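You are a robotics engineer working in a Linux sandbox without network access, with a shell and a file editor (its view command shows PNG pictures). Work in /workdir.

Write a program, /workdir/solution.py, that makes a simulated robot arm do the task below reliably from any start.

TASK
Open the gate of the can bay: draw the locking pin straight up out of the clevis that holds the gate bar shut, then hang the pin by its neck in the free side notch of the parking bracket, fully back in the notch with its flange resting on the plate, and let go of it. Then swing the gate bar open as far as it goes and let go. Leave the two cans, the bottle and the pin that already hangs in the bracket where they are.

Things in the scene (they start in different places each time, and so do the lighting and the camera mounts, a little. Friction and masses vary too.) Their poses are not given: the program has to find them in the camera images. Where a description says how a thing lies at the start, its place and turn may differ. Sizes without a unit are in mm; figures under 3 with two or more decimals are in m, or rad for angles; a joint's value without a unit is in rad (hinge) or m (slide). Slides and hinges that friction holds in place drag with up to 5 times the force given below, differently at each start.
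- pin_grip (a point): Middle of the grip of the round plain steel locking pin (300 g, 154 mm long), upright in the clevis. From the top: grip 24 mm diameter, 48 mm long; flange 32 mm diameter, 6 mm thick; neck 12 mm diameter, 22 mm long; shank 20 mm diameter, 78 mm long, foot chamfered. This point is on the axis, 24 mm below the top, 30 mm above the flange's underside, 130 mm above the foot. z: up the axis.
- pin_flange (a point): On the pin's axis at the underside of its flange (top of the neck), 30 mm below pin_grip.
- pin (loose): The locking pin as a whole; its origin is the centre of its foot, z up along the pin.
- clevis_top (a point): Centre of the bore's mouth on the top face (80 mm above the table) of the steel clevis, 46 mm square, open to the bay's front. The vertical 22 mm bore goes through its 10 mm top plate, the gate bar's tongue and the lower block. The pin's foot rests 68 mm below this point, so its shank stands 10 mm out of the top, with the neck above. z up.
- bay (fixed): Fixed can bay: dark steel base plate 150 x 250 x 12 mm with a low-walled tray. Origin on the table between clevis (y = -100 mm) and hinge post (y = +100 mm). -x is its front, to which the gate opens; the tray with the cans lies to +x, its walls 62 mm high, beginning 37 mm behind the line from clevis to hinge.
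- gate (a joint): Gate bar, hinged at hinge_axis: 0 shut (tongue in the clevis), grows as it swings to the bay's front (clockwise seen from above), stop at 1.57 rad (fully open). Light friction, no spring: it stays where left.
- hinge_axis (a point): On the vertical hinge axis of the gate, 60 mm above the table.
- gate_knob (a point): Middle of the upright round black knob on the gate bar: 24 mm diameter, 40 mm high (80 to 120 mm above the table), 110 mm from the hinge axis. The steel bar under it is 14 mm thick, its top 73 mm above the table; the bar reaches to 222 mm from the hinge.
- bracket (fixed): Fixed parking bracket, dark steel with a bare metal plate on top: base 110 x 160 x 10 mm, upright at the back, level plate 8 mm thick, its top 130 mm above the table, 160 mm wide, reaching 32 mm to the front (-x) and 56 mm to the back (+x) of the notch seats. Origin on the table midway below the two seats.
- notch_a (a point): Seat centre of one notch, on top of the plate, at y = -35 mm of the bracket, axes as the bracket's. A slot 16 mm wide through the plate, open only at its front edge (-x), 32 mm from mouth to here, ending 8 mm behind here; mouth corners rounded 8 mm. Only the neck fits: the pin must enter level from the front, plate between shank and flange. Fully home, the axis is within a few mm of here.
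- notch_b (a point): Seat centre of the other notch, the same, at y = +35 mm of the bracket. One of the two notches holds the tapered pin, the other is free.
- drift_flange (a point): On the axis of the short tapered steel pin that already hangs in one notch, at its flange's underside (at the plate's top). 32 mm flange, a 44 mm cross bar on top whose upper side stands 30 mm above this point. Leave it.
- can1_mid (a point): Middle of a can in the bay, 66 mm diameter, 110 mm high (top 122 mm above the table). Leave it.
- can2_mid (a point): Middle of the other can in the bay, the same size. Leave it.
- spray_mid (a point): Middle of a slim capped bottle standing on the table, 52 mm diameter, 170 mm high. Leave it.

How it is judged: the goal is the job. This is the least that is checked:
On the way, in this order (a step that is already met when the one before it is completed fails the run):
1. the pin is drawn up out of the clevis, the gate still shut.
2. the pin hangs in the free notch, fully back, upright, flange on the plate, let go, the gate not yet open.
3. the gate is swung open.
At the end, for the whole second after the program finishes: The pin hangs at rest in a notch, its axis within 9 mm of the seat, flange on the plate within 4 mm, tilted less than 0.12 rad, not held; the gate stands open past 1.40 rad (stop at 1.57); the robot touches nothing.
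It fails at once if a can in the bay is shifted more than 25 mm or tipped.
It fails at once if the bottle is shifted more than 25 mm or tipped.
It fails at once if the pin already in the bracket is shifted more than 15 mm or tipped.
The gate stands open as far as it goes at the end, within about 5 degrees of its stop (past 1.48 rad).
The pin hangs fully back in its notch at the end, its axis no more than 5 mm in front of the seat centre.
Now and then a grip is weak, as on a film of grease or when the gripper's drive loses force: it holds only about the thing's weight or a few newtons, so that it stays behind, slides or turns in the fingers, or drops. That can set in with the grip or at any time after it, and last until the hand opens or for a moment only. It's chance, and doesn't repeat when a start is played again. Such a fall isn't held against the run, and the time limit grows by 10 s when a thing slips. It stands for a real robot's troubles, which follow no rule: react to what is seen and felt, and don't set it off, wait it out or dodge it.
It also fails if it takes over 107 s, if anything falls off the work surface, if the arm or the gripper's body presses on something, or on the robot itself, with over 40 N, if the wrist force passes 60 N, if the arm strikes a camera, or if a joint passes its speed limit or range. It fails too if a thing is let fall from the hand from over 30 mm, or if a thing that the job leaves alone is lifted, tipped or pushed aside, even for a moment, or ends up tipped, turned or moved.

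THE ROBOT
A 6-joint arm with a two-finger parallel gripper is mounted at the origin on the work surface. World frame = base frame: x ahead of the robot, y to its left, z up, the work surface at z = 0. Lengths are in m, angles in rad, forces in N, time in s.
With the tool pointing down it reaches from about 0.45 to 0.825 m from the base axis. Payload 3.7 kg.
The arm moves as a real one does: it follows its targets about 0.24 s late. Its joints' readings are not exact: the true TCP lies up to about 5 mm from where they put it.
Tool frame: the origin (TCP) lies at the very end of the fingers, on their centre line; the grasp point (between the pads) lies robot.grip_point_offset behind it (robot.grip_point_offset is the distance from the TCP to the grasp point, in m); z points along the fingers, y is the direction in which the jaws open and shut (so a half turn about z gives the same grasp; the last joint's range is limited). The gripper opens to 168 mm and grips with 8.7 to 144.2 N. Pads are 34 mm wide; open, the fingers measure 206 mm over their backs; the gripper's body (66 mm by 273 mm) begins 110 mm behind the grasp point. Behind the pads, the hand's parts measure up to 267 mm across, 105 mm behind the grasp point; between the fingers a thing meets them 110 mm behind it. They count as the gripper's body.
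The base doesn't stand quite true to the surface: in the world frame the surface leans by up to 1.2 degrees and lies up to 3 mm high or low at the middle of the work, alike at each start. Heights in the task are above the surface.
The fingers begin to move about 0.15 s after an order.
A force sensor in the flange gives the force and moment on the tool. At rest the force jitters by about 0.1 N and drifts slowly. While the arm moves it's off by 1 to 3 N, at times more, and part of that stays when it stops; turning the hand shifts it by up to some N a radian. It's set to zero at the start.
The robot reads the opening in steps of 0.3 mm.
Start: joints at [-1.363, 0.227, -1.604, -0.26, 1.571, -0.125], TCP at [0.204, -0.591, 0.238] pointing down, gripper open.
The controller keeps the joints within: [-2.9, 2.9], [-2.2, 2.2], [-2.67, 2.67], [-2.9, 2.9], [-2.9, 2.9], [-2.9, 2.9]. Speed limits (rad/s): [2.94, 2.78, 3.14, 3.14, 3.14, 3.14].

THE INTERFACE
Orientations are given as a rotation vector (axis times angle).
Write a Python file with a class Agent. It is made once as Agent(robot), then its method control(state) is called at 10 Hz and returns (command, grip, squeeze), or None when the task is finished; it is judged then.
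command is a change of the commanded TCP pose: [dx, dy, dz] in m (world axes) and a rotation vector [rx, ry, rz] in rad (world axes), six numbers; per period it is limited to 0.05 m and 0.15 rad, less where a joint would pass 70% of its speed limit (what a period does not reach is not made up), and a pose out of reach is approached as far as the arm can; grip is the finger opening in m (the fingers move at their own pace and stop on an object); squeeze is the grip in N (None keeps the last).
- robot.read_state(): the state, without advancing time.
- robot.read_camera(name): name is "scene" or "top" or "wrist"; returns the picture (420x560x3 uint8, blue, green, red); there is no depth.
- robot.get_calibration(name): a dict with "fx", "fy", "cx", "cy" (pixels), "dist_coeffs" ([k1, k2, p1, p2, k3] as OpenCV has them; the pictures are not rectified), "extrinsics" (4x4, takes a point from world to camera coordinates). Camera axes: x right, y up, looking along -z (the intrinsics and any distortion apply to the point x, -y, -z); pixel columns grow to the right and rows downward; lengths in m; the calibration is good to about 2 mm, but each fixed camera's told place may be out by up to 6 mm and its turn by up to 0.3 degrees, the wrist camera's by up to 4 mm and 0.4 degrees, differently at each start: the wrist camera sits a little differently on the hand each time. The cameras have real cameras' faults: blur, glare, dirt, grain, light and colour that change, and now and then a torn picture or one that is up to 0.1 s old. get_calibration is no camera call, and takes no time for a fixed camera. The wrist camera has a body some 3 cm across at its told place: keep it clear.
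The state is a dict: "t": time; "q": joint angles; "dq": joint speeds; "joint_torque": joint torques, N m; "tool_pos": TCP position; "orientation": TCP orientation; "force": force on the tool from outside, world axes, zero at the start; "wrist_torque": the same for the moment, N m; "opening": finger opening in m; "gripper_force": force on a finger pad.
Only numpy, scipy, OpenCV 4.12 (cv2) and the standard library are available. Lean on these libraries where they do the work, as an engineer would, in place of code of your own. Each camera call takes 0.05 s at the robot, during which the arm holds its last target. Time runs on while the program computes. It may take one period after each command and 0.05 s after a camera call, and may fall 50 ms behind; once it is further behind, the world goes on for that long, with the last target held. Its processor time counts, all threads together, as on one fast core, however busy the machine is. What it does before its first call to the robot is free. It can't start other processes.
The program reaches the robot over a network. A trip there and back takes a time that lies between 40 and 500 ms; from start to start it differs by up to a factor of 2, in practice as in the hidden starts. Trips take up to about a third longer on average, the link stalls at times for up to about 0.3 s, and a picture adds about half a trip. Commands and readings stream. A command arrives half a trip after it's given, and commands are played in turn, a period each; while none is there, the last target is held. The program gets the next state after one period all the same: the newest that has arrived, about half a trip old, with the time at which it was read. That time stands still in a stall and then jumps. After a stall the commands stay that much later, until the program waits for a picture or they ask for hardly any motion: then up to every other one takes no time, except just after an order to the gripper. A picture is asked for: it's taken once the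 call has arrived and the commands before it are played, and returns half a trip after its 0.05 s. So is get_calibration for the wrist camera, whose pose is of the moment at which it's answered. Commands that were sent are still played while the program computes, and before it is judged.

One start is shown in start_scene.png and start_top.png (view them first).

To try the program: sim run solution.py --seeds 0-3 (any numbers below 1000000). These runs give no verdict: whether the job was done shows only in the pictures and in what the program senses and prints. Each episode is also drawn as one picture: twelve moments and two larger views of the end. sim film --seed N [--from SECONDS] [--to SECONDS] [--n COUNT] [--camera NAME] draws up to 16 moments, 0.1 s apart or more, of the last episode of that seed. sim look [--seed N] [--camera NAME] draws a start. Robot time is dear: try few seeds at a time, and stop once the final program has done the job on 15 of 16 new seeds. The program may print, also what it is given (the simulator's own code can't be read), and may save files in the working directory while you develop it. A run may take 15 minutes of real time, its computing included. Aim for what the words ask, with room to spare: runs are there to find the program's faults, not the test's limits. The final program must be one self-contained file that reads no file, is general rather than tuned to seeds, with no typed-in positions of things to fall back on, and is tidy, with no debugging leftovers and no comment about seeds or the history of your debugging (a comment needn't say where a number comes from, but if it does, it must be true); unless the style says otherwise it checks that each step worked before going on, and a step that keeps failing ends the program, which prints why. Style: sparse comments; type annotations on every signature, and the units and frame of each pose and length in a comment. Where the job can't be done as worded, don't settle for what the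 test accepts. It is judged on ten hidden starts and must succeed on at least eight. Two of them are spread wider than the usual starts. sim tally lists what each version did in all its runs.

View /workdir/start_scene.png

View /workdir/start_top.png

```bash
cd /workdir; ls -la; sim --help; sim run --help; sim look --help; sim film --help; nproc; python3 -V
```

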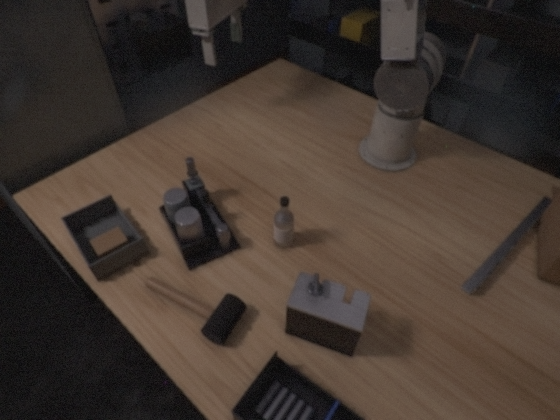

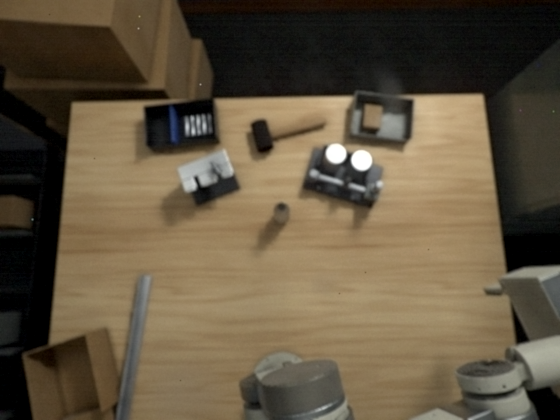

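```text
total 592
drwxr-xr-x  3 agent agent   4096 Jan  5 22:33 .
drwxr-xr-x 23 root  root    4096 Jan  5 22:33 ..
drwxr-xr-x  2 agent agent   4096 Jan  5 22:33 pics
-rw-r--r--  1 agent agent 331634 Jan  1  1970 start_scene.png
-rw-r--r--  1 agent agent 260202 Jan  1  1970 start_top.png
usage: sim [-h] {run,look,film,tally} ...

positional arguments:
  {run,look,film,tally}

options:
  -h, --help            show this help message and exit
usage: sim run [-h] [--seeds SEEDS] [--film] program

positional arguments:
  program

options:
  -h, --help     show this help message and exit
  --seeds SEEDS
  --film
usage: sim look [-h] [--seed SEED] [--camera CAMERA]

options:
  -h, --help       show this help message and exit
  --seed SEED
  --camera CAMERA
usage: sim film [-h] [--seed SEED] [--from START] [--to STOP] [--n N]
                [--camera CAMERA]

options:
  -h, --help       show this help message and exit
  --seed SEED
  --from START
  --to STOP
  --n N
  --camera CAMERA
4
Python 3.13.15
```

```bash
cd /workdir; for s in 0 1 2 3 4 5 6 7; do sim look --seed $s --camera top; sim look --seed $s --camera scene; done; sim look --seed 0 --camera wrist; sim look --seed 0; ls -la pics; sim tally; python3 -c "import matplotlib, numpy, scipy; print(numpy.__version__, scipy.__version__)"
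```

```text
picture: /workdir/pics/look_1.png
picture: /workdir/pics/look_2.png
picture: /workdir/pics/look_3.png
picture: /workdir/pics/look_4.png
picture: /workdir/pics/look_5.png
picture: /workdir/pics/look_6.png
picture: /workdir/pics/look_7.png
picture: /workdir/pics/look_8.png
picture: /workdir/pics/look_9.png
picture: /workdir/pics/look_10.png
picture: /workdir/pics/look_11.png
picture: /workdir/pics/look_12.png
picture: /workdir/pics/look_13.png
picture: /workdir/pics/look_14.png
picture: /workdir/pics/look_15.png
picture: /workdir/pics/look_16.png
picture: /workdir/pics/look_17.png
picture: /workdir/pics/look_18.png
total 5140
drwxr-xr-x 2 agent agent   4096 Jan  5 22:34 .
drwxr-xr-x 3 agent agent   4096 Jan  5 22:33 ..
-rw-r--r-- 1 agent agent 233889 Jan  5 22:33 look_1.png
-rw-r--r-- 1 agent agent 327492 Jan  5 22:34 look_10.png
-rw-r--r-- 1 agent agent 234834 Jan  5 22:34 look_11.png
-rw-r--r-- 1 agent agent 327955 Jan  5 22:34 look_12.png
-rw-r--r-- 1 agent agent 291744 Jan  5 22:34 look_13.png
-rw-r--r-- 1 agent agent 333911 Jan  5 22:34 look_14.png
-rw-r--r-- 1 agent agent 228293 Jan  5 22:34 look_15.png
-rw-r--r-- 1 agent agent 333720 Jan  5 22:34 look_16.png
-rw-r--r-- 1 agent agent 321909 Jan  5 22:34 look_17.png
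-rw-r--r-- 1 agent agent 330941 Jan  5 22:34 look_18.png
-rw-r--r-- 1 agent agent 330941 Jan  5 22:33 look_2.png
-rw-r--r-- 1 agent agent 236666 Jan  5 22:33 look_3.png
-rw-r--r-- 1 agent agent 324505 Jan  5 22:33 look_4.png
-rw-r--r-- 1 agent agent 264491 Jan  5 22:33 look_5.png
-rw-r--r-- 1 agent agent 322686 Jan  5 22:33 look_6.png
-rw-r--r-- 1 agent agent 228620 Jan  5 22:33 look_7.png
-rw-r--r-- 1 agent agent 323911 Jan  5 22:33 look_8.png
-rw-r--r-- 1 agent agent 224140 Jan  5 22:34 look_9.png
no runs yet
Traceback (most recent call last):
  File "<string>", line 1, in <module>
    import matplotlib, numpy, scipy; print(numpy.__version__, scipy.__version__)
    ^^^^^^^^^^^^^^^^^^^^^^^^^^^^^^^
ModuleNotFoundError: No module named 'matplotlib'
```

```bash
cd /workdir; mkdir -p dev; cat > dev/mont.py <<'E'
import cv2,sys,numpy as np
def mont(ims,cols):
    ims=list(ims)
    while len(ims)%cols: ims.append(np.zeros_like(ims[0]))
    return np.vstack([np.hstack(ims[i:i+cols]) for i in range(0,len(ims),cols)])
if __name__=="__main__":
    cv2.imwrite(sys.argv[1],mont([cv2.imread(f) for f in sys.argv[3:]],int(sys.argv[2])))
E
python3 dev/mont.py dev/t.png 3 pics/look_{1,3,5,7,9,11,13,15,17}.png; python3 dev/mont.py dev/s.png 3 pics/look_{2,4,6,8,10,12,14,16}.png
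```

View /workdir/dev/t.png

View /workdir/dev/s.png

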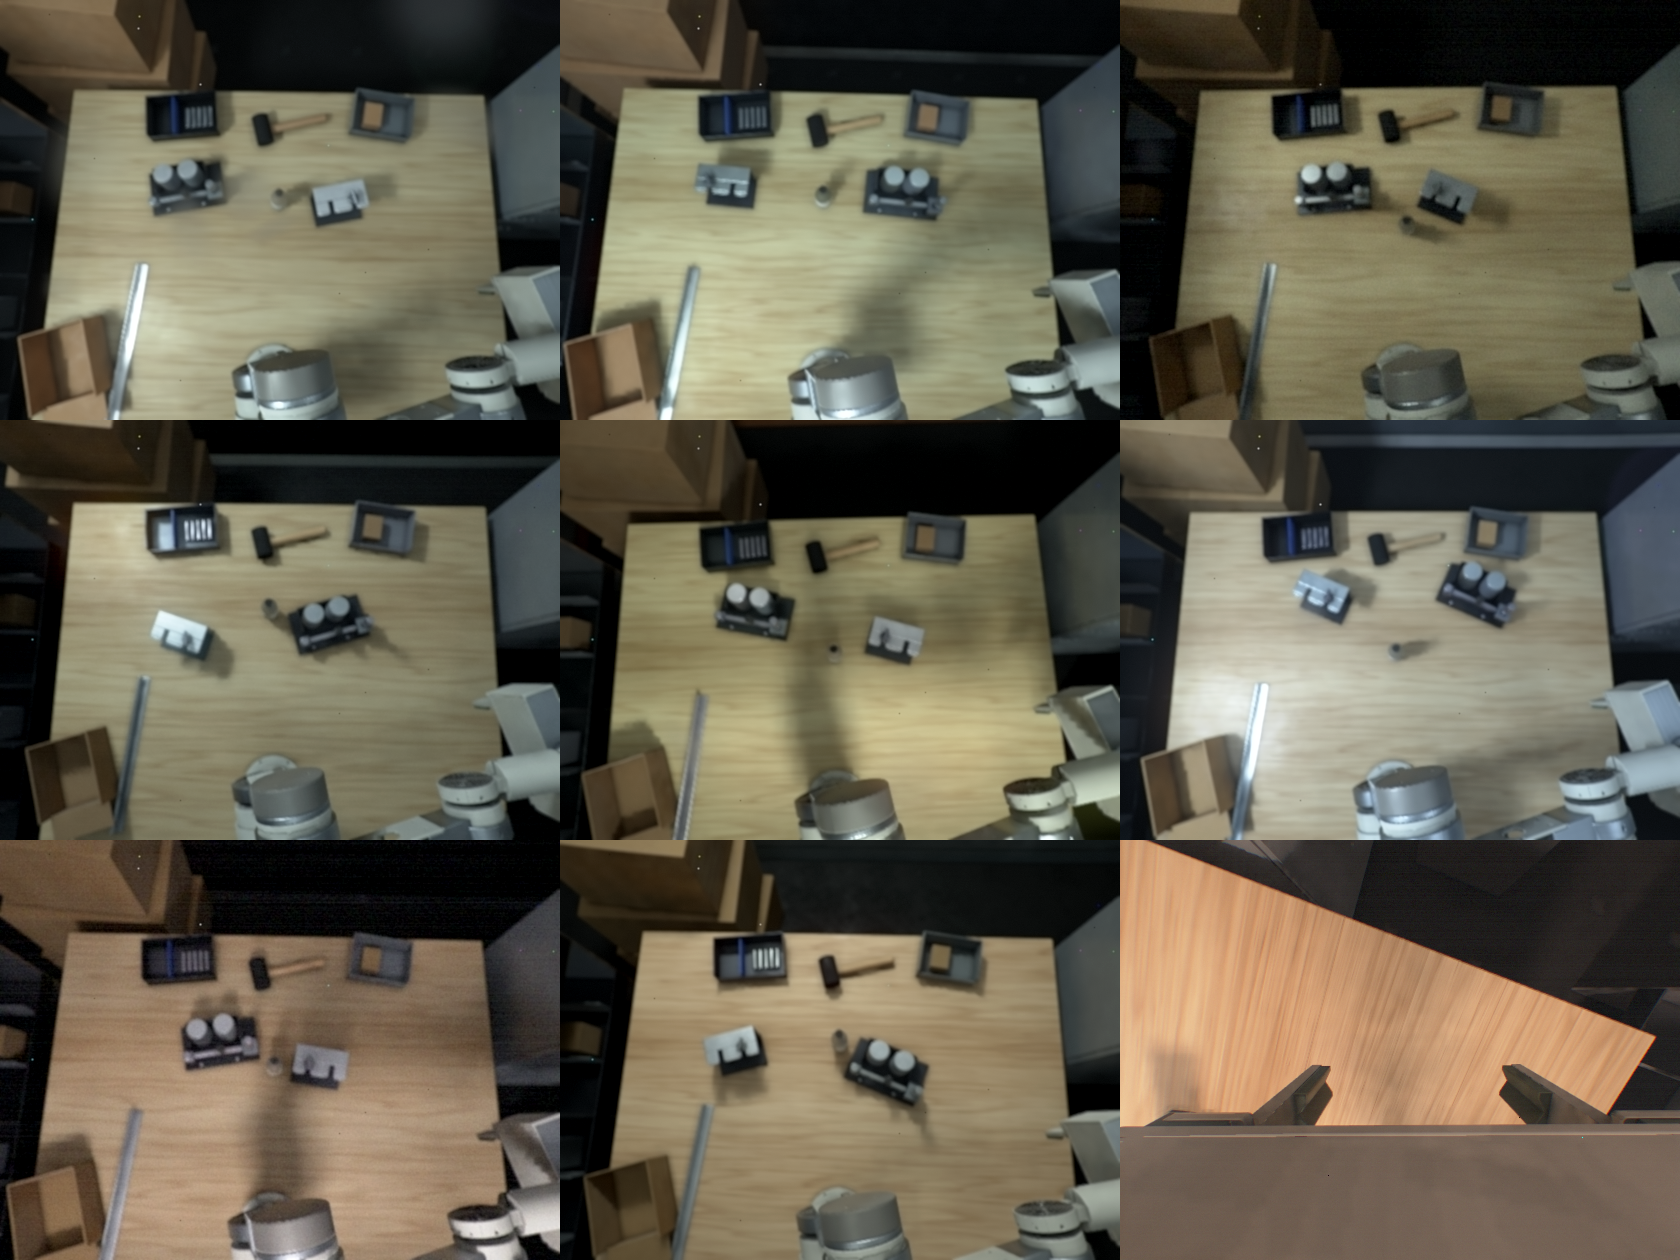

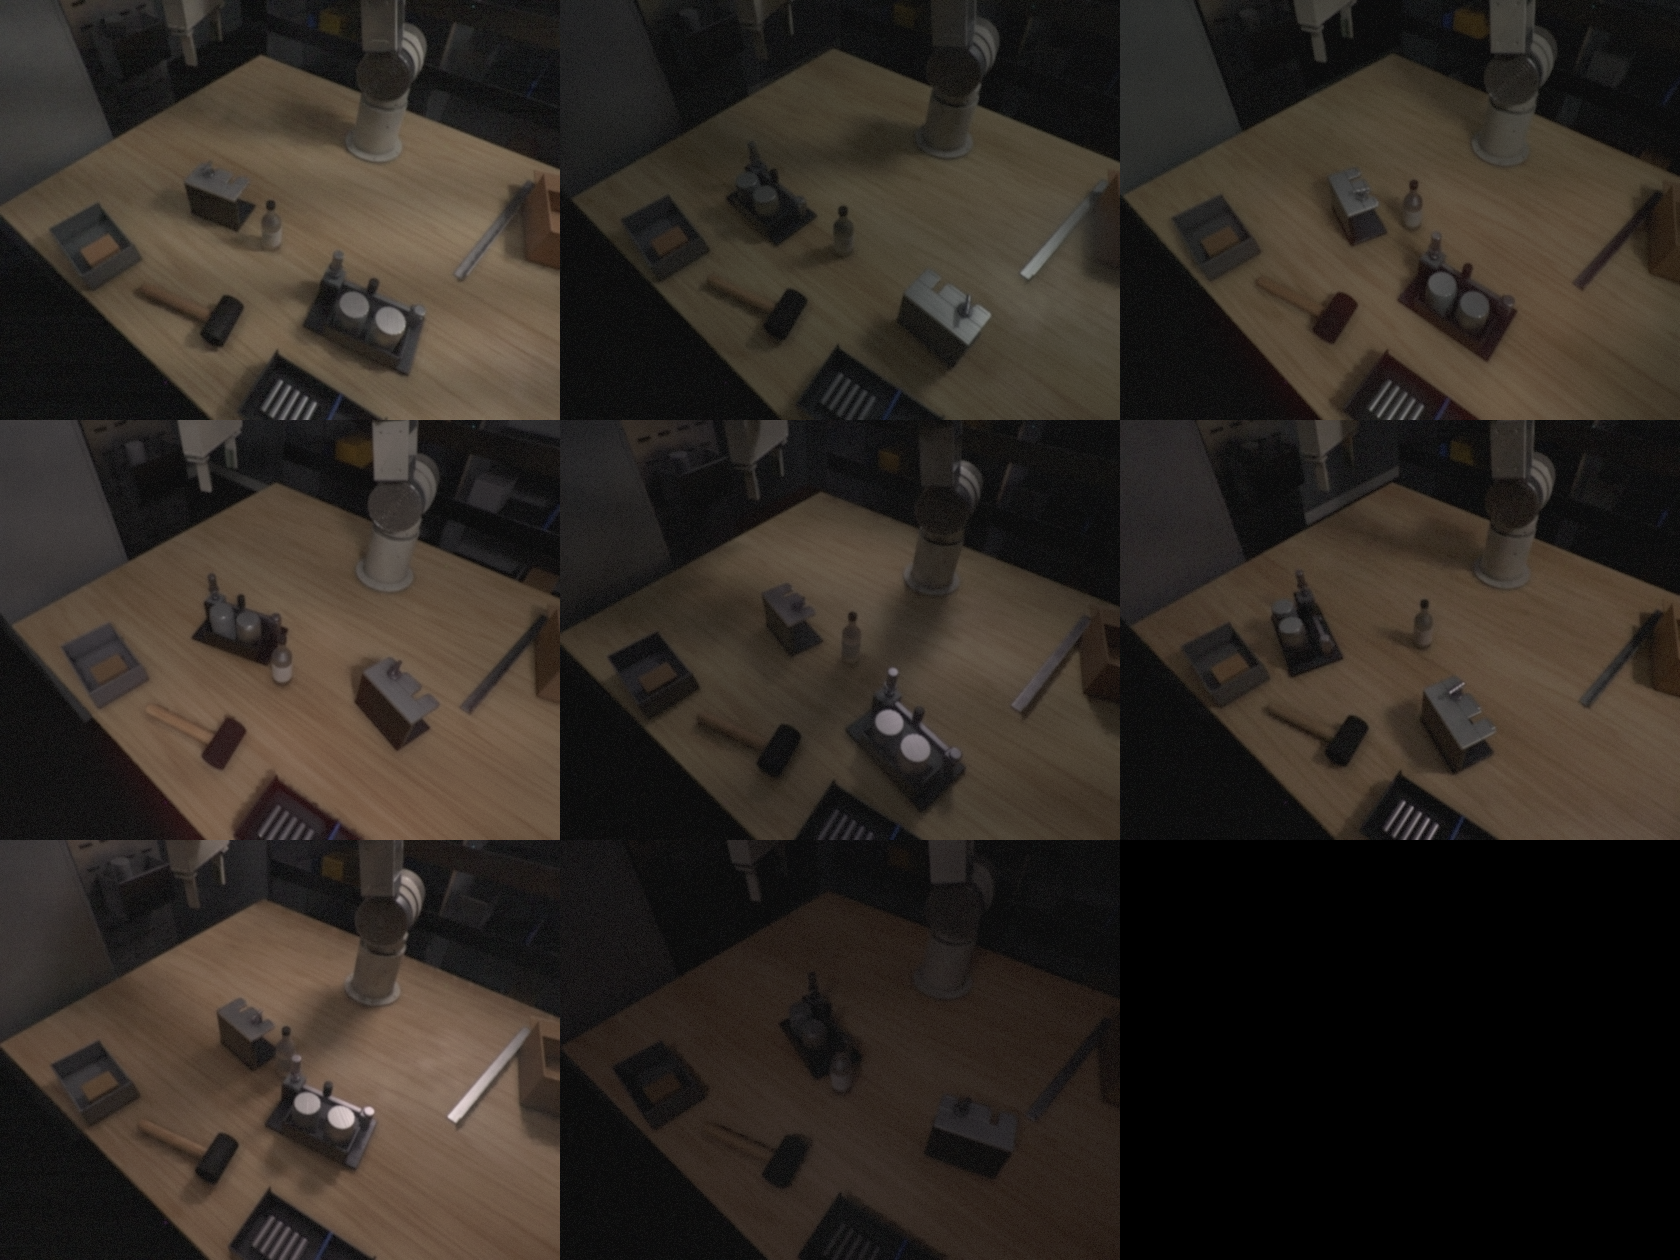

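```bash
cd /workdir; cat > dev/p0.py <<'E'
import numpy as np, pickle, time, os
from scipy.spatial.transform import Rotation as R
np.set_printoptions(precision=4,suppress=True)
class Agent:
    def __init__(s,robot):
        s.r=robot; print([a for a in dir(robot) if not a.startswith('_')], robot.grip_point_offset, os.getcwd())
        st=robot.read_state(); print(st)
        d={}
        for n in ('scene','top','wrist'):
            c=robot.get_calibration(n); d[n]=c; print(n,c,np.linalg.inv(c['extrinsics']), robot.read_state()['t'])
            robot.read_camera(n); print(robot.read_state()['t'])
        T=np.eye(4);T[:3,:3]=R.from_rotvec(st['orientation']).as_matrix();T[:3,3]=st['tool_pos']
        print(T); print(np.linalg.inv(T)@np.linalg.inv(d['wrist']['extrinsics']))
        pickle.dump(d,open('cal0.pkl','wb'))
        s.k=0
    def control(s,st):
        s.k+=1
        print(s.k,round(st['t'],3),st['tool_pos'],st['force'],st['opening'],st['gripper_force'])
        if s.k>25: return None
        return [0,0,0.02 if s.k<6 else 0,0,0,0],0.0,40
E
sim run dev/p0.py --seeds 0; ls . dev
```

```text
seed 0: ran (4.82 s)
  peaks (forces smoothed over 0.04 s; joint_speed as a share of its limit): {'wrist_N': 2.39, 'joint_speed': 0.18}
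  printed:
    ['IKError', 'get_calibration', 'grip_point_offset', 'read_camera', 'read_state'] 0.0115 /workdir
    {'t': 0.0, 'q': array([-1.3631,  0.2266, -1.6042, -0.2595,  1.5708, -0.1251]), 'dq': array([ 0.0004, -0.0002, -0.0008, -0.0004, -0.0007, -0.0001]), 'joint_torque': array([ -0.1311, -49.6847,  37.0286,  -8.7959,  -0.0149,   0.0046]), 'tool_pos': array([ 0.2042, -0.5906,  0.2383]), 'orientation': array([-2.5584,  1.8226,  0.0006]), 'force': array([0., 0., 0.]), 'wrist_torque': array([-0.    , -0.0005,  0.0003]), 'gripper_force': 0.0, 'opening': 0.168112}
    scene {'fx': 376.075, 'fy': 375.90000000000003, 'cx': 280.375, 'cy': 209.85, 'dist_coeffs': array([-0.028 ,  0.0185,  0.    ,  0.    ,  0.    ]), 'extrinsics': array([[-0.6141,  0.7891,  0.0131,  0.3262],
           [-0.5873, -0.468 ,  0.6604,  0.2306],
           [ 0.5272,  0.3979,  0.7508, -1.3318],
           [ 0.    ,  0.    ,  0.    ,  1.    ]])} [[-0.6141 -0.5873  0.5272  1.0379]
     [ 0.7891 -0.468   0.3979  0.3804]
     [ 0.0131  0.6604  0.7508  0.8433]
     [ 0.      0.      0.      1.    ]] 0.0
    0.1917
    top {'fx': 370.055, 'fy': 370.055, 'cx': 279.5, 'cy': 209.5, 'dist_coeffs': array([-0.05,  0.06,  0.  ,  0.  ,  0.  ]), 'extrinsics': array([[ 0.0109, -0.9999, -0.0067, -0.0169],
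           [ 0.9845,  0.0096,  0.1751, -0.5313],
           [-0.175 , -0.0085,  0.9845, -1.1671],
           [ 0.    ,  0.    ,  0.    ,  1.    ]])} [[ 0.0109  0.9845 -0.175   0.319 ]
     [-0.9999  0.0096 -0.0085 -0.0217]
     [-0.0067  0.1751  0.9845  1.242 ]
     [ 0.      0.      0.      1.    ]] 0.1917
    0.4333
    wrist {'fx': 234.94916666666668, 'fy': 234.94916666666668, 'cx': 279.5, 'cy': 209.5, 'dist_coeffs': array([0., 0., 0., 0., 0.]), 'extrinsics': array([[-0.945 , -0.3271, -0.0005,  0.0162],
           [ 0.3163, -0.9132, -0.2568, -0.5714],
           [ 0.0836, -0.2429,  0.9665, -0.6266],
           [ 0.    ,  0.    ,  0.    ,  1.    ]])} [[-0.945   0.3163  0.0836  0.2484]
     [-0.3271 -0.9132 -0.2429 -0.6687]
     [-0.0005 -0.2568  0.9665  0.4588]
     [ 0.      0.      0.      1.    ]] 0.5833
    0.8583
    [[ 0.3267 -0.9451 -0.0001  0.2042]
     [-0.9451 -0.3267  0.0005 -0.5906]
     [-0.0005 -0.0001 -1.      0.2383]
     [ 0.      0.      0.      1.    ]]
    [[ 0.0005  0.9666  0.2563  0.0882]
     [ 1.     -0.0006  0.0003 -0.0163]
     [ 0.0004  0.2563 -0.9666 -0.2205]
     [ 0.      0.      0.      1.    ]]
    1 0.858 [ 0.2042 -0.5906  0.2384] [-0.0322 -0.3116  0.1396] 0.168112 0.0
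    2 0.942 [ 0.2042 -0.5906  0.2384] [-0.1285 -0.4292  0.1117] 0.168112 0.0
    3 1.05 [ 0.2042 -0.5906  0.2384] [-0.1228 -0.239  -0.0775] 0.168112 0.0
    4 1.158 [ 0.2041 -0.5901  0.2402] [-0.0424 -0.0936 -2.5851] 0.167808 0.0
    5 1.258 [ 0.2041 -0.5902  0.2505] [-0.2393  0.1713 -1.8212] 0.157168 0.0
    6 1.333 [ 0.2042 -0.5909  0.2629] [-0.9553  0.2217 -1.3239] 0.14592 0.0
    7 1.442 [ 0.2044 -0.5916  0.2829] [ 0.1355 -0.6398 -0.6062] 0.1292 0.0
    8 1.55 [ 0.2044 -0.5917  0.3032] [-0.2123  0.6199 -0.8226] 0.11248000000000001 0.0
    9 1.658 [ 0.2045 -0.5923  0.3228] [0.0633 0.3815 1.6491] 0.095456 0.0
    10 1.758 [ 0.2045 -0.5923  0.3329] [0.0074 0.2659 0.4457] 0.07995200000000001 0.0
    11 1.858 [ 0.2043 -0.5912  0.3359] [-0.0297 -0.3847 -0.4043] 0.064448 0.0
    12 1.942 [ 0.2042 -0.5907  0.3369] [ 0.3727  0.356  -0.7775] 0.051376000000000005 0.0
    13 2.058 [ 0.2042 -0.5906  0.3379] [ 0.072   0.5275 -0.8846] 0.033136 0.0
    14 2.158 [ 0.2042 -0.5906  0.3384] [-0.2787  0.6302 -1.1725] 0.017632000000000002 0.0
    15 2.258 [ 0.2042 -0.5906  0.3384] [-0.1748  0.5442 -1.2144] 0.003648 0.0
    16 2.358 [ 0.2042 -0.5906  0.3384] [-0.3338  0.8195 -1.2947] 0.000608 0.0
    17 2.458 [ 0.2042 -0.5907  0.3384] [-0.0042  0.5149 -1.2599] 0.000608 0.0
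    18 2.558 [ 0.2042 -0.5907  0.3384] [-0.1629  0.5168 -1.0496] 0.000608 0.0
    19 2.658 [ 0.2042 -0.5907  0.3385] [-0.1163  0.5684 -1.0752] 0.000608 0.0
    20 2.75 [ 0.2042 -0.5907  0.3385] [-0.4268  0.4577 -1.1861] 0.000608 0.0
    21 2.858 [ 0.2042 -0.5907  0.3385] [-0.2317  0.5689 -1.0853] 0.000608 0.0
    22 2.958 [ 0.2042 -0.5907  0.3385] [-0.0442  0.6553 -1.2894] 0.000608 0.0
    23 3.058 [ 0.2042 -0.5907  0.3385] [-0.1535  0.2879 -1.342 ] 0.000608 0.0
    24 3.15 [ 0.2042 -0.5907  0.3385] [ 0.0329  0.4017 -1.5734] 0.000608 0.0
    25 3.258 [ 0.2042 -0.5907  0.3385] [-0.0809  0.6031 -1.2128] 0.000608 0.0
    26 3.35 [ 0.2042 -0.5907  0.3385] [-0.021   0.4642 -0.9176] 0.000608 0.0
seed 0 drawn, picture: /workdir/pics/film_1_0.png
1 run
.:
cal0.pkl
dev
pics
start_scene.png
start_top.png

dev:
mont.py
p0.py
s.png
t.png
```

```bash
cd /workdir; mv cal0.pkl dev/; mkdir -p dev/top; for s in 0 1 2 3 4 5 6 7; do cp pics/look_$((2*s+1)).png dev/top/$s.png; done; for s in $(seq 8 39); do f=$(sim look --seed $s --camera top | cut -d' ' -f2); cp $f dev/top/$s.png; done
cat > dev/a.py <<'E'
import cv2,numpy as np
from mont import mont
ims=[cv2.imread(f'top/{s}.png')[80:280,110:450] for s in range(40)]
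cv2.imwrite('t.png',mont(ims,5))
E
cd dev; python3 a.py
```

View /workdir/dev/t.png

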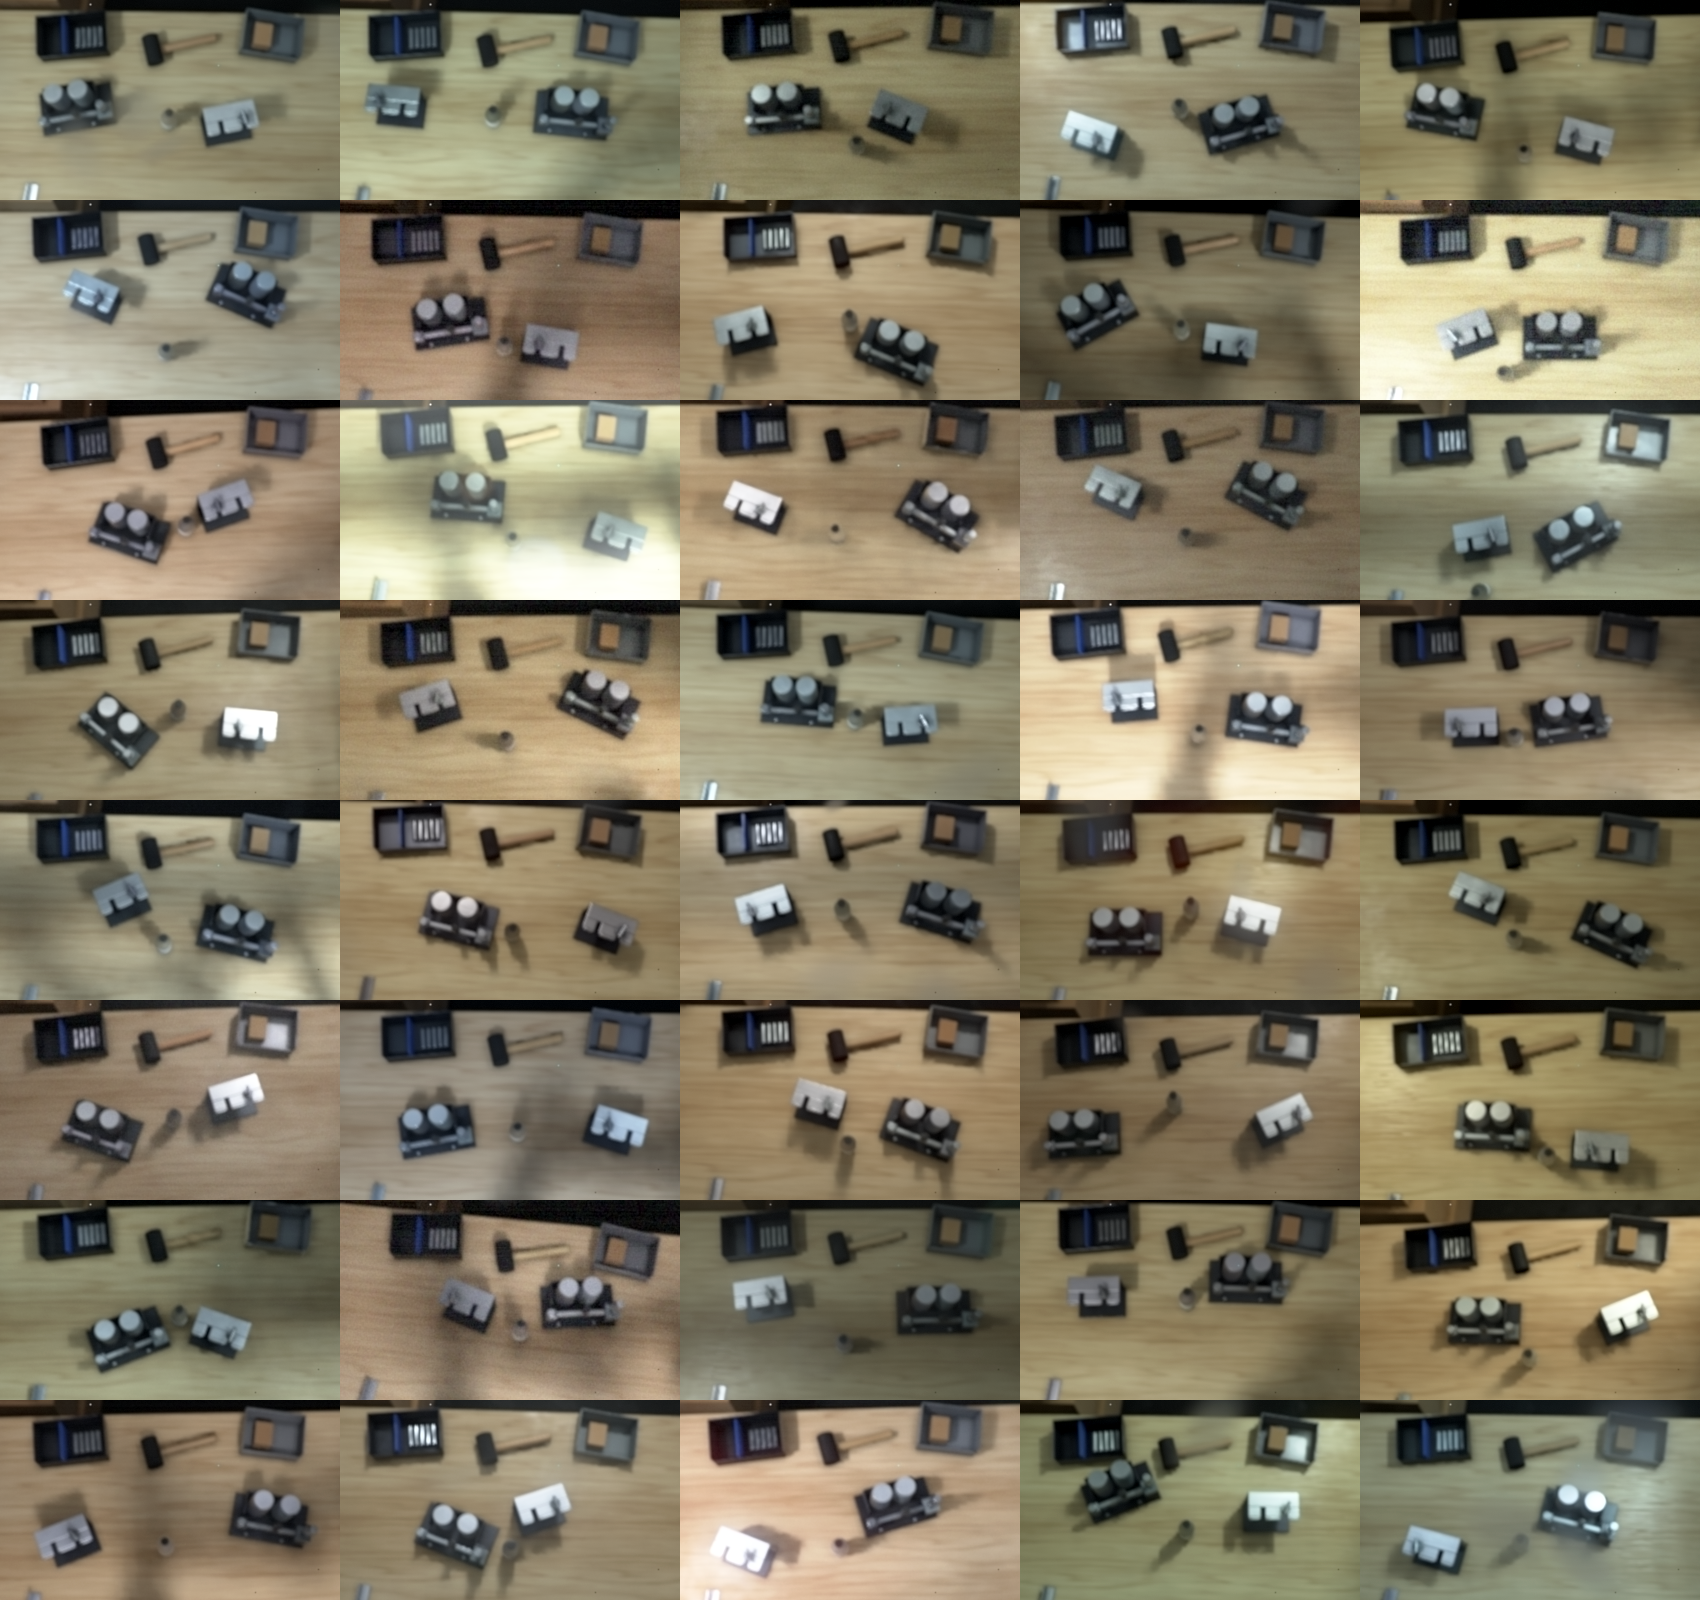

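```bash
cd /workdir; cat > dev/p1.py <<'E'
import numpy as np, pickle, time, os, cv2
from scipy.spatial.transform import Rotation as R
np.set_printoptions(precision=4,suppress=True)
def down(y): return R.from_euler('z',y)*R.from_euler('x',np.pi)
def bp(c,u,v,z):
    T=np.linalg.inv(c['extrinsics']); d=T[:3,:3]@np.array([(u-c['cx'])/c['fx'],-(v-c['cy'])/c['fy'],-1]); return T[:3,3]+d*(z-T[2,3])/d[2]
class Agent:
    def __init__(s,robot):
        s.r=robot; s.st=robot.read_state(); s.p=s.st['tool_pos'].copy(); s.R=R.from_rotvec(s.st['orientation']); s.g=s.run(); s.grip=0.168; s.D=[]; s.L=[]
    def move(s,p,Rt,v=0.35):
        p0,R0=s.p.copy(),s.R; rv=(Rt*R0.inv()).as_rotvec()
        n=int(max(np.linalg.norm(p-p0)/v*15,np.linalg.norm(rv)/1.2*15,5))
        for i in range(1,n+1):
            a=i/n; a=a*a*(3-2*a); pn=p0+a*(p-p0); Rn=R.from_rotvec(rv*a)*R0
            c=np.r_[pn-s.p,(Rn*s.R.inv()).as_rotvec()]; s.p,s.R=pn,Rn; yield c
        for i in range(8): yield np.zeros(6)
        print(round(s.st['t'],2),s.st['tool_pos']-p,s.st['q'],s.st['force'])
    def snap(s,n='wrist'):
        im=s.r.read_camera(n); c=s.r.get_calibration(n); s.D.append((n,im,c,s.r.read_state()))
    def run(s):
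        s.snap('top'); s.snap('scene'); c=s.D[0][2]
        cl=bp(c,212,190,.08); h=bp(c,158,198,.08); br=bp(c,340,198,.13); print(cl,h,br)
        yield from s.move(np.array([.6,-.3,.35]),down(-.4))
        yield from s.move(np.array([.6,0,.35]),down(0)); s.snap()
        m=(cl+h)/2; d=h-cl; yaw=np.arctan2(-d[0],d[1])
        yield from s.move(np.r_[m[:2],.2],down(yaw)); s.snap()
        yield from s.move(np.r_[m[0]-.12,m[1],.2],down(yaw)); s.snap()
        s.grip=.06
        yield from s.move(np.r_[cl[:2],.19],down(yaw)); s.snap()
        s.grip=.024
        yield from s.move(np.r_[cl[:2],.19],down(yaw+1.57)); s.snap()
        s.grip=.1
        yield from s.move(np.r_[cl[:2],.19],down(yaw-1.57)); s.snap(); s.snap('scene')
        s.grip=.024
        yield from s.move(np.r_[br[:2],.22],down(.2)); s.snap()
        yield from s.move(np.r_[br[0]-.08,br[1],.2],down(.2)); s.snap()
        s.grip=.168
        yield from s.move(np.r_[br[0]-.08,br[1],.2],down(.2-1.57)); s.snap(); s.snap('scene')
        pickle.dump((s.D,s.L),open('dev/d1.pkl','wb'))
    def control(s,st):
        s.st=st; s.L.append((st,s.p.copy())); c=next(s.g,None)
        return None if c is None else (c,s.grip,40)
E
sim run dev/p1.py --seeds 0; cd dev; cat > a.py <<'E'
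import cv2,numpy as np,pickle
from mont import mont
D,L=pickle.load(open('d1.pkl','rb'))
cv2.imwrite('t.png',mont([d[1] for d in D[2:]],3))
E
python3 a.py
```

View /workdir/dev/t.png

```text
seed 0: ran (30.4 s)
  peaks (forces smoothed over 0.04 s; joint_speed as a share of its limit): {'wrist_N': 3.05, 'joint_speed': 0.54}
  printed:
    [0.5873 0.2066 0.08  ] [0.5593 0.3792 0.08  ] [ 0.5543 -0.1972  0.13  ]
    3.35 [-0.0004 -0.0005  0.0003] [-0.5812  0.3424 -1.109   0.1186  1.5708 -0.1803] [-4.5955 -1.153  -0.0222]
    5.33 [ 0.     -0.0012  0.0003] [-0.1323  0.1184 -1.3858  0.0658  1.5708 -0.1308] [-6.1197 -2.9039 -0.3121]
    8.0 [ 0.0003 -0.0008  0.0007] [ 0.3495  0.314  -1.6144 -0.3588  1.5708  0.1899] [-6.2952 -3.393  -0.057 ]
    9.72 [ 0.0006 -0.0005 -0.0006] [ 0.4276  0.0188 -1.9663 -0.4134  1.5703  0.2676] [-6.4012 -3.8326 -0.2416]
    11.57 [-0.0005  0.0009  0.0009] [ 0.214   0.2648 -1.712  -0.4077  1.571   0.0521] [-6.5524 -2.8526 -0.4598]
    14.68 [ 0.0001 -0.0003  0.0001] [ 0.2121  0.267  -1.7104 -0.4067  1.5708 -1.5182] [ -3.3094 -10.3612  -0.3482]
    19.77 [ 0.0001 -0.0003  0.0001] [ 0.2122  0.2672 -1.71   -0.4063  1.5704  1.6216] [ 0.8589  0.3785 -0.0684]
    23.27 [0.0001 0.0004 0.0002] [-0.4741  0.1359 -1.7717 -0.3373  1.5706 -0.6738] [-6.6256 -3.1605 -0.429 ]
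    24.98 [ 0.0005  0.     -0.0001] [-0.5462 -0.0611 -2.0431 -0.4109  1.5712 -0.7466] [-6.2537 -3.5423 -0.0722]
    28.14 [-0.     -0.0003  0.0001] [-0.5469 -0.0632 -2.0449 -0.4114  1.5706  0.8224] [ 0.4665  0.2815 -0.146 ]
seed 0 drawn, picture: /workdir/pics/film_2_0.png
1 run
```

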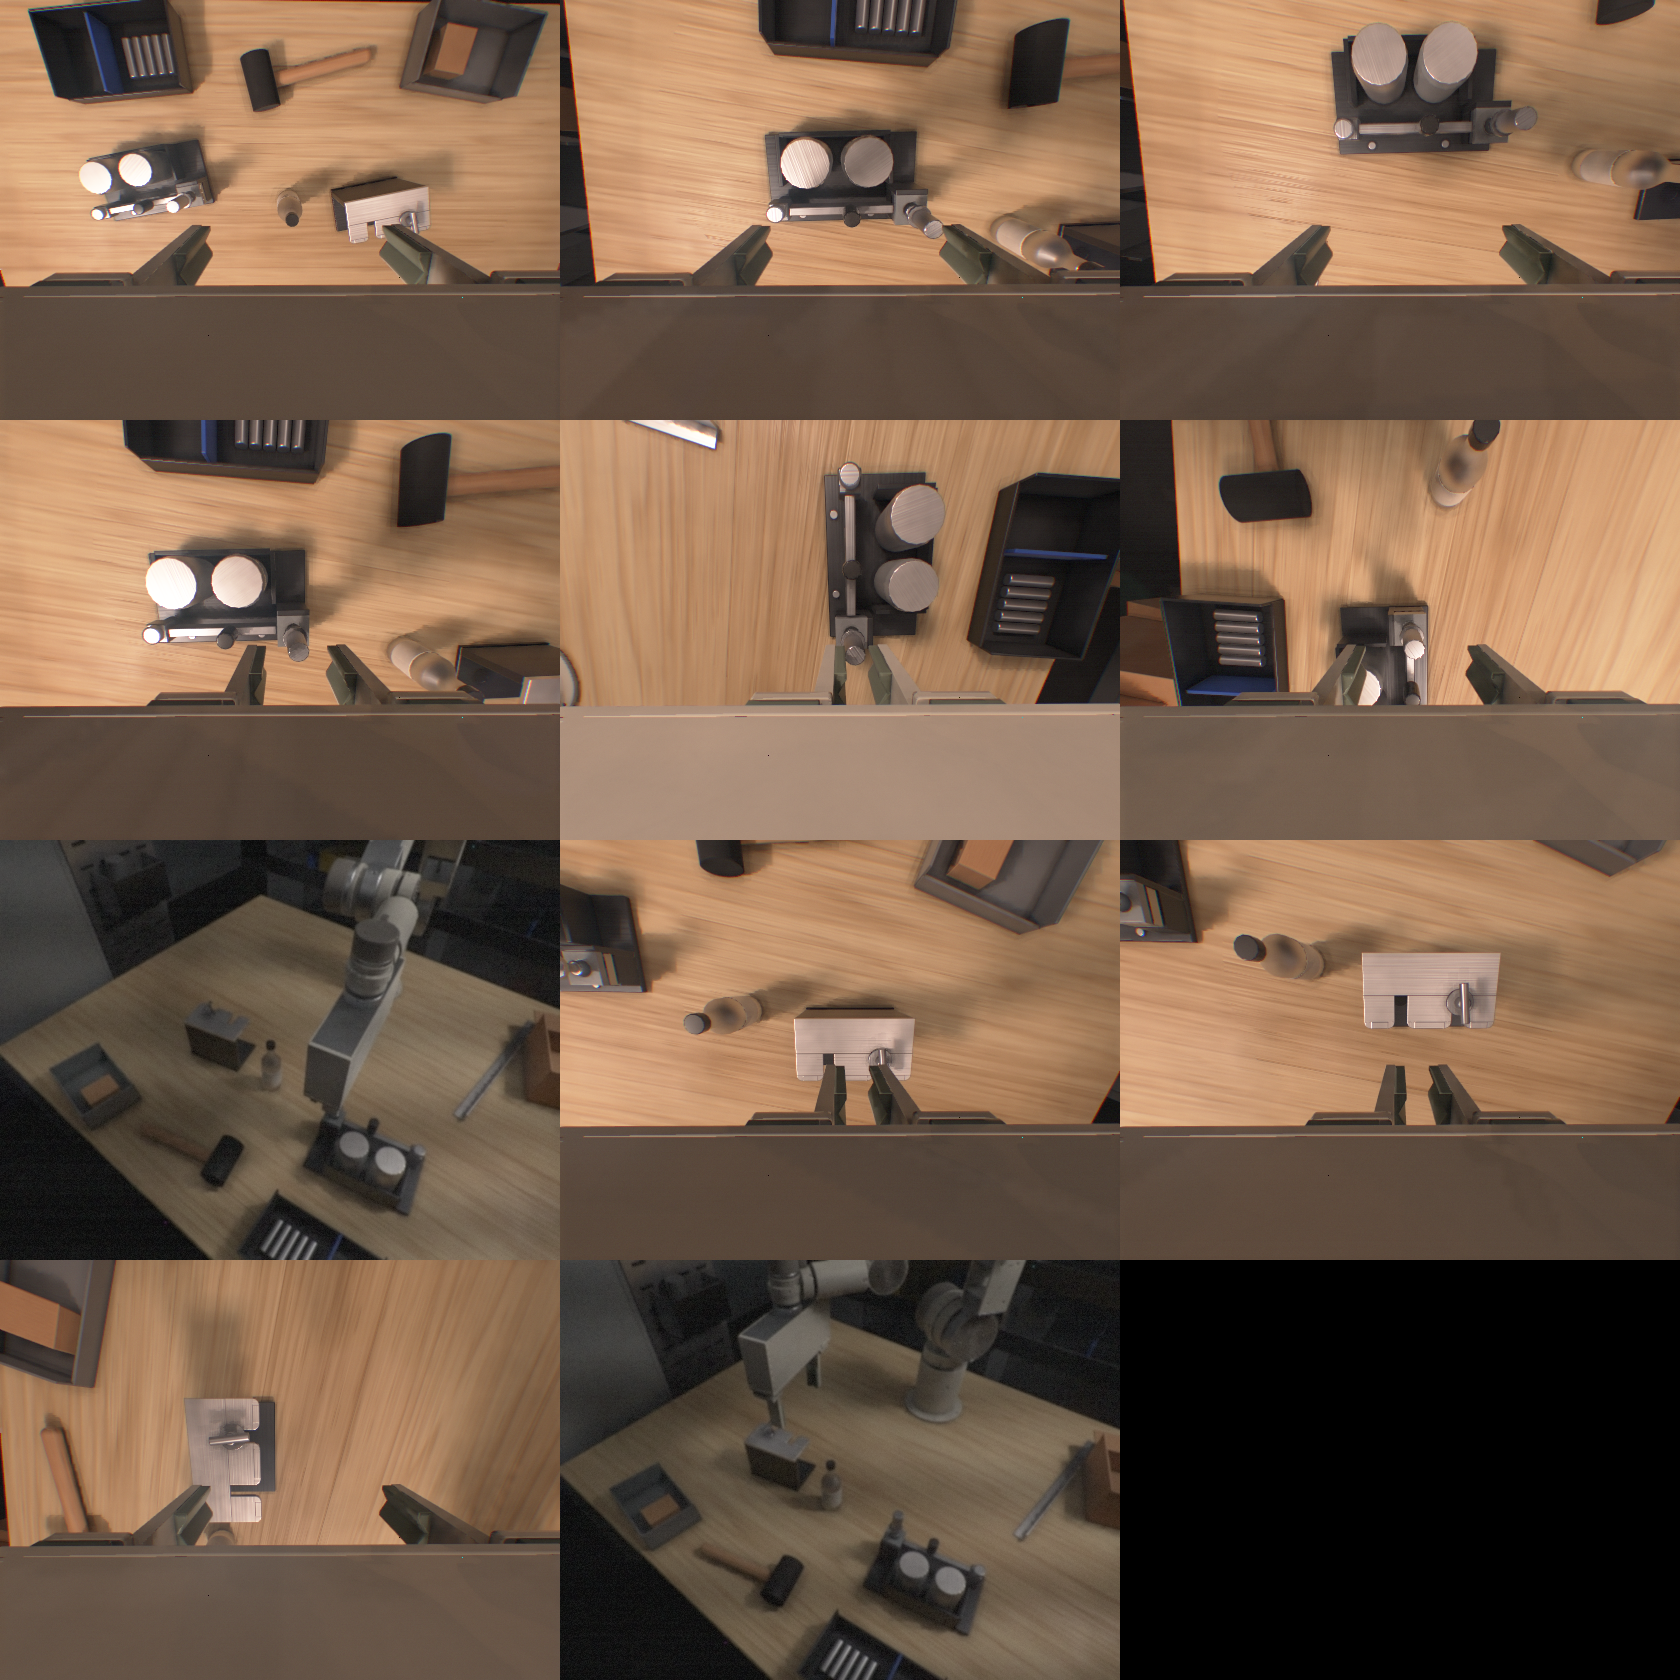

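```bash
cd /workdir/dev; cat > a.py <<'E'
import cv2,numpy as np,pickle
from mont import mont
D,L=pickle.load(open('d1.pkl','rb'))
def z(i,x,y): 
    im=D[i][1][y:y+160,x:x+220]; im=(255*(im/255)**.7).astype(np.uint8); return cv2.resize(im,None,fx=4,fy=4,interpolation=cv2.INTER_CUBIC)
cv2.imwrite('t.png',mont([z(3,190,110),z(4,200,10),z(5,140,125),z(7,190,130),z(10,190,100),z(11,110,115)],2))
E
python3 a.py
```

View /workdir/dev/t.png

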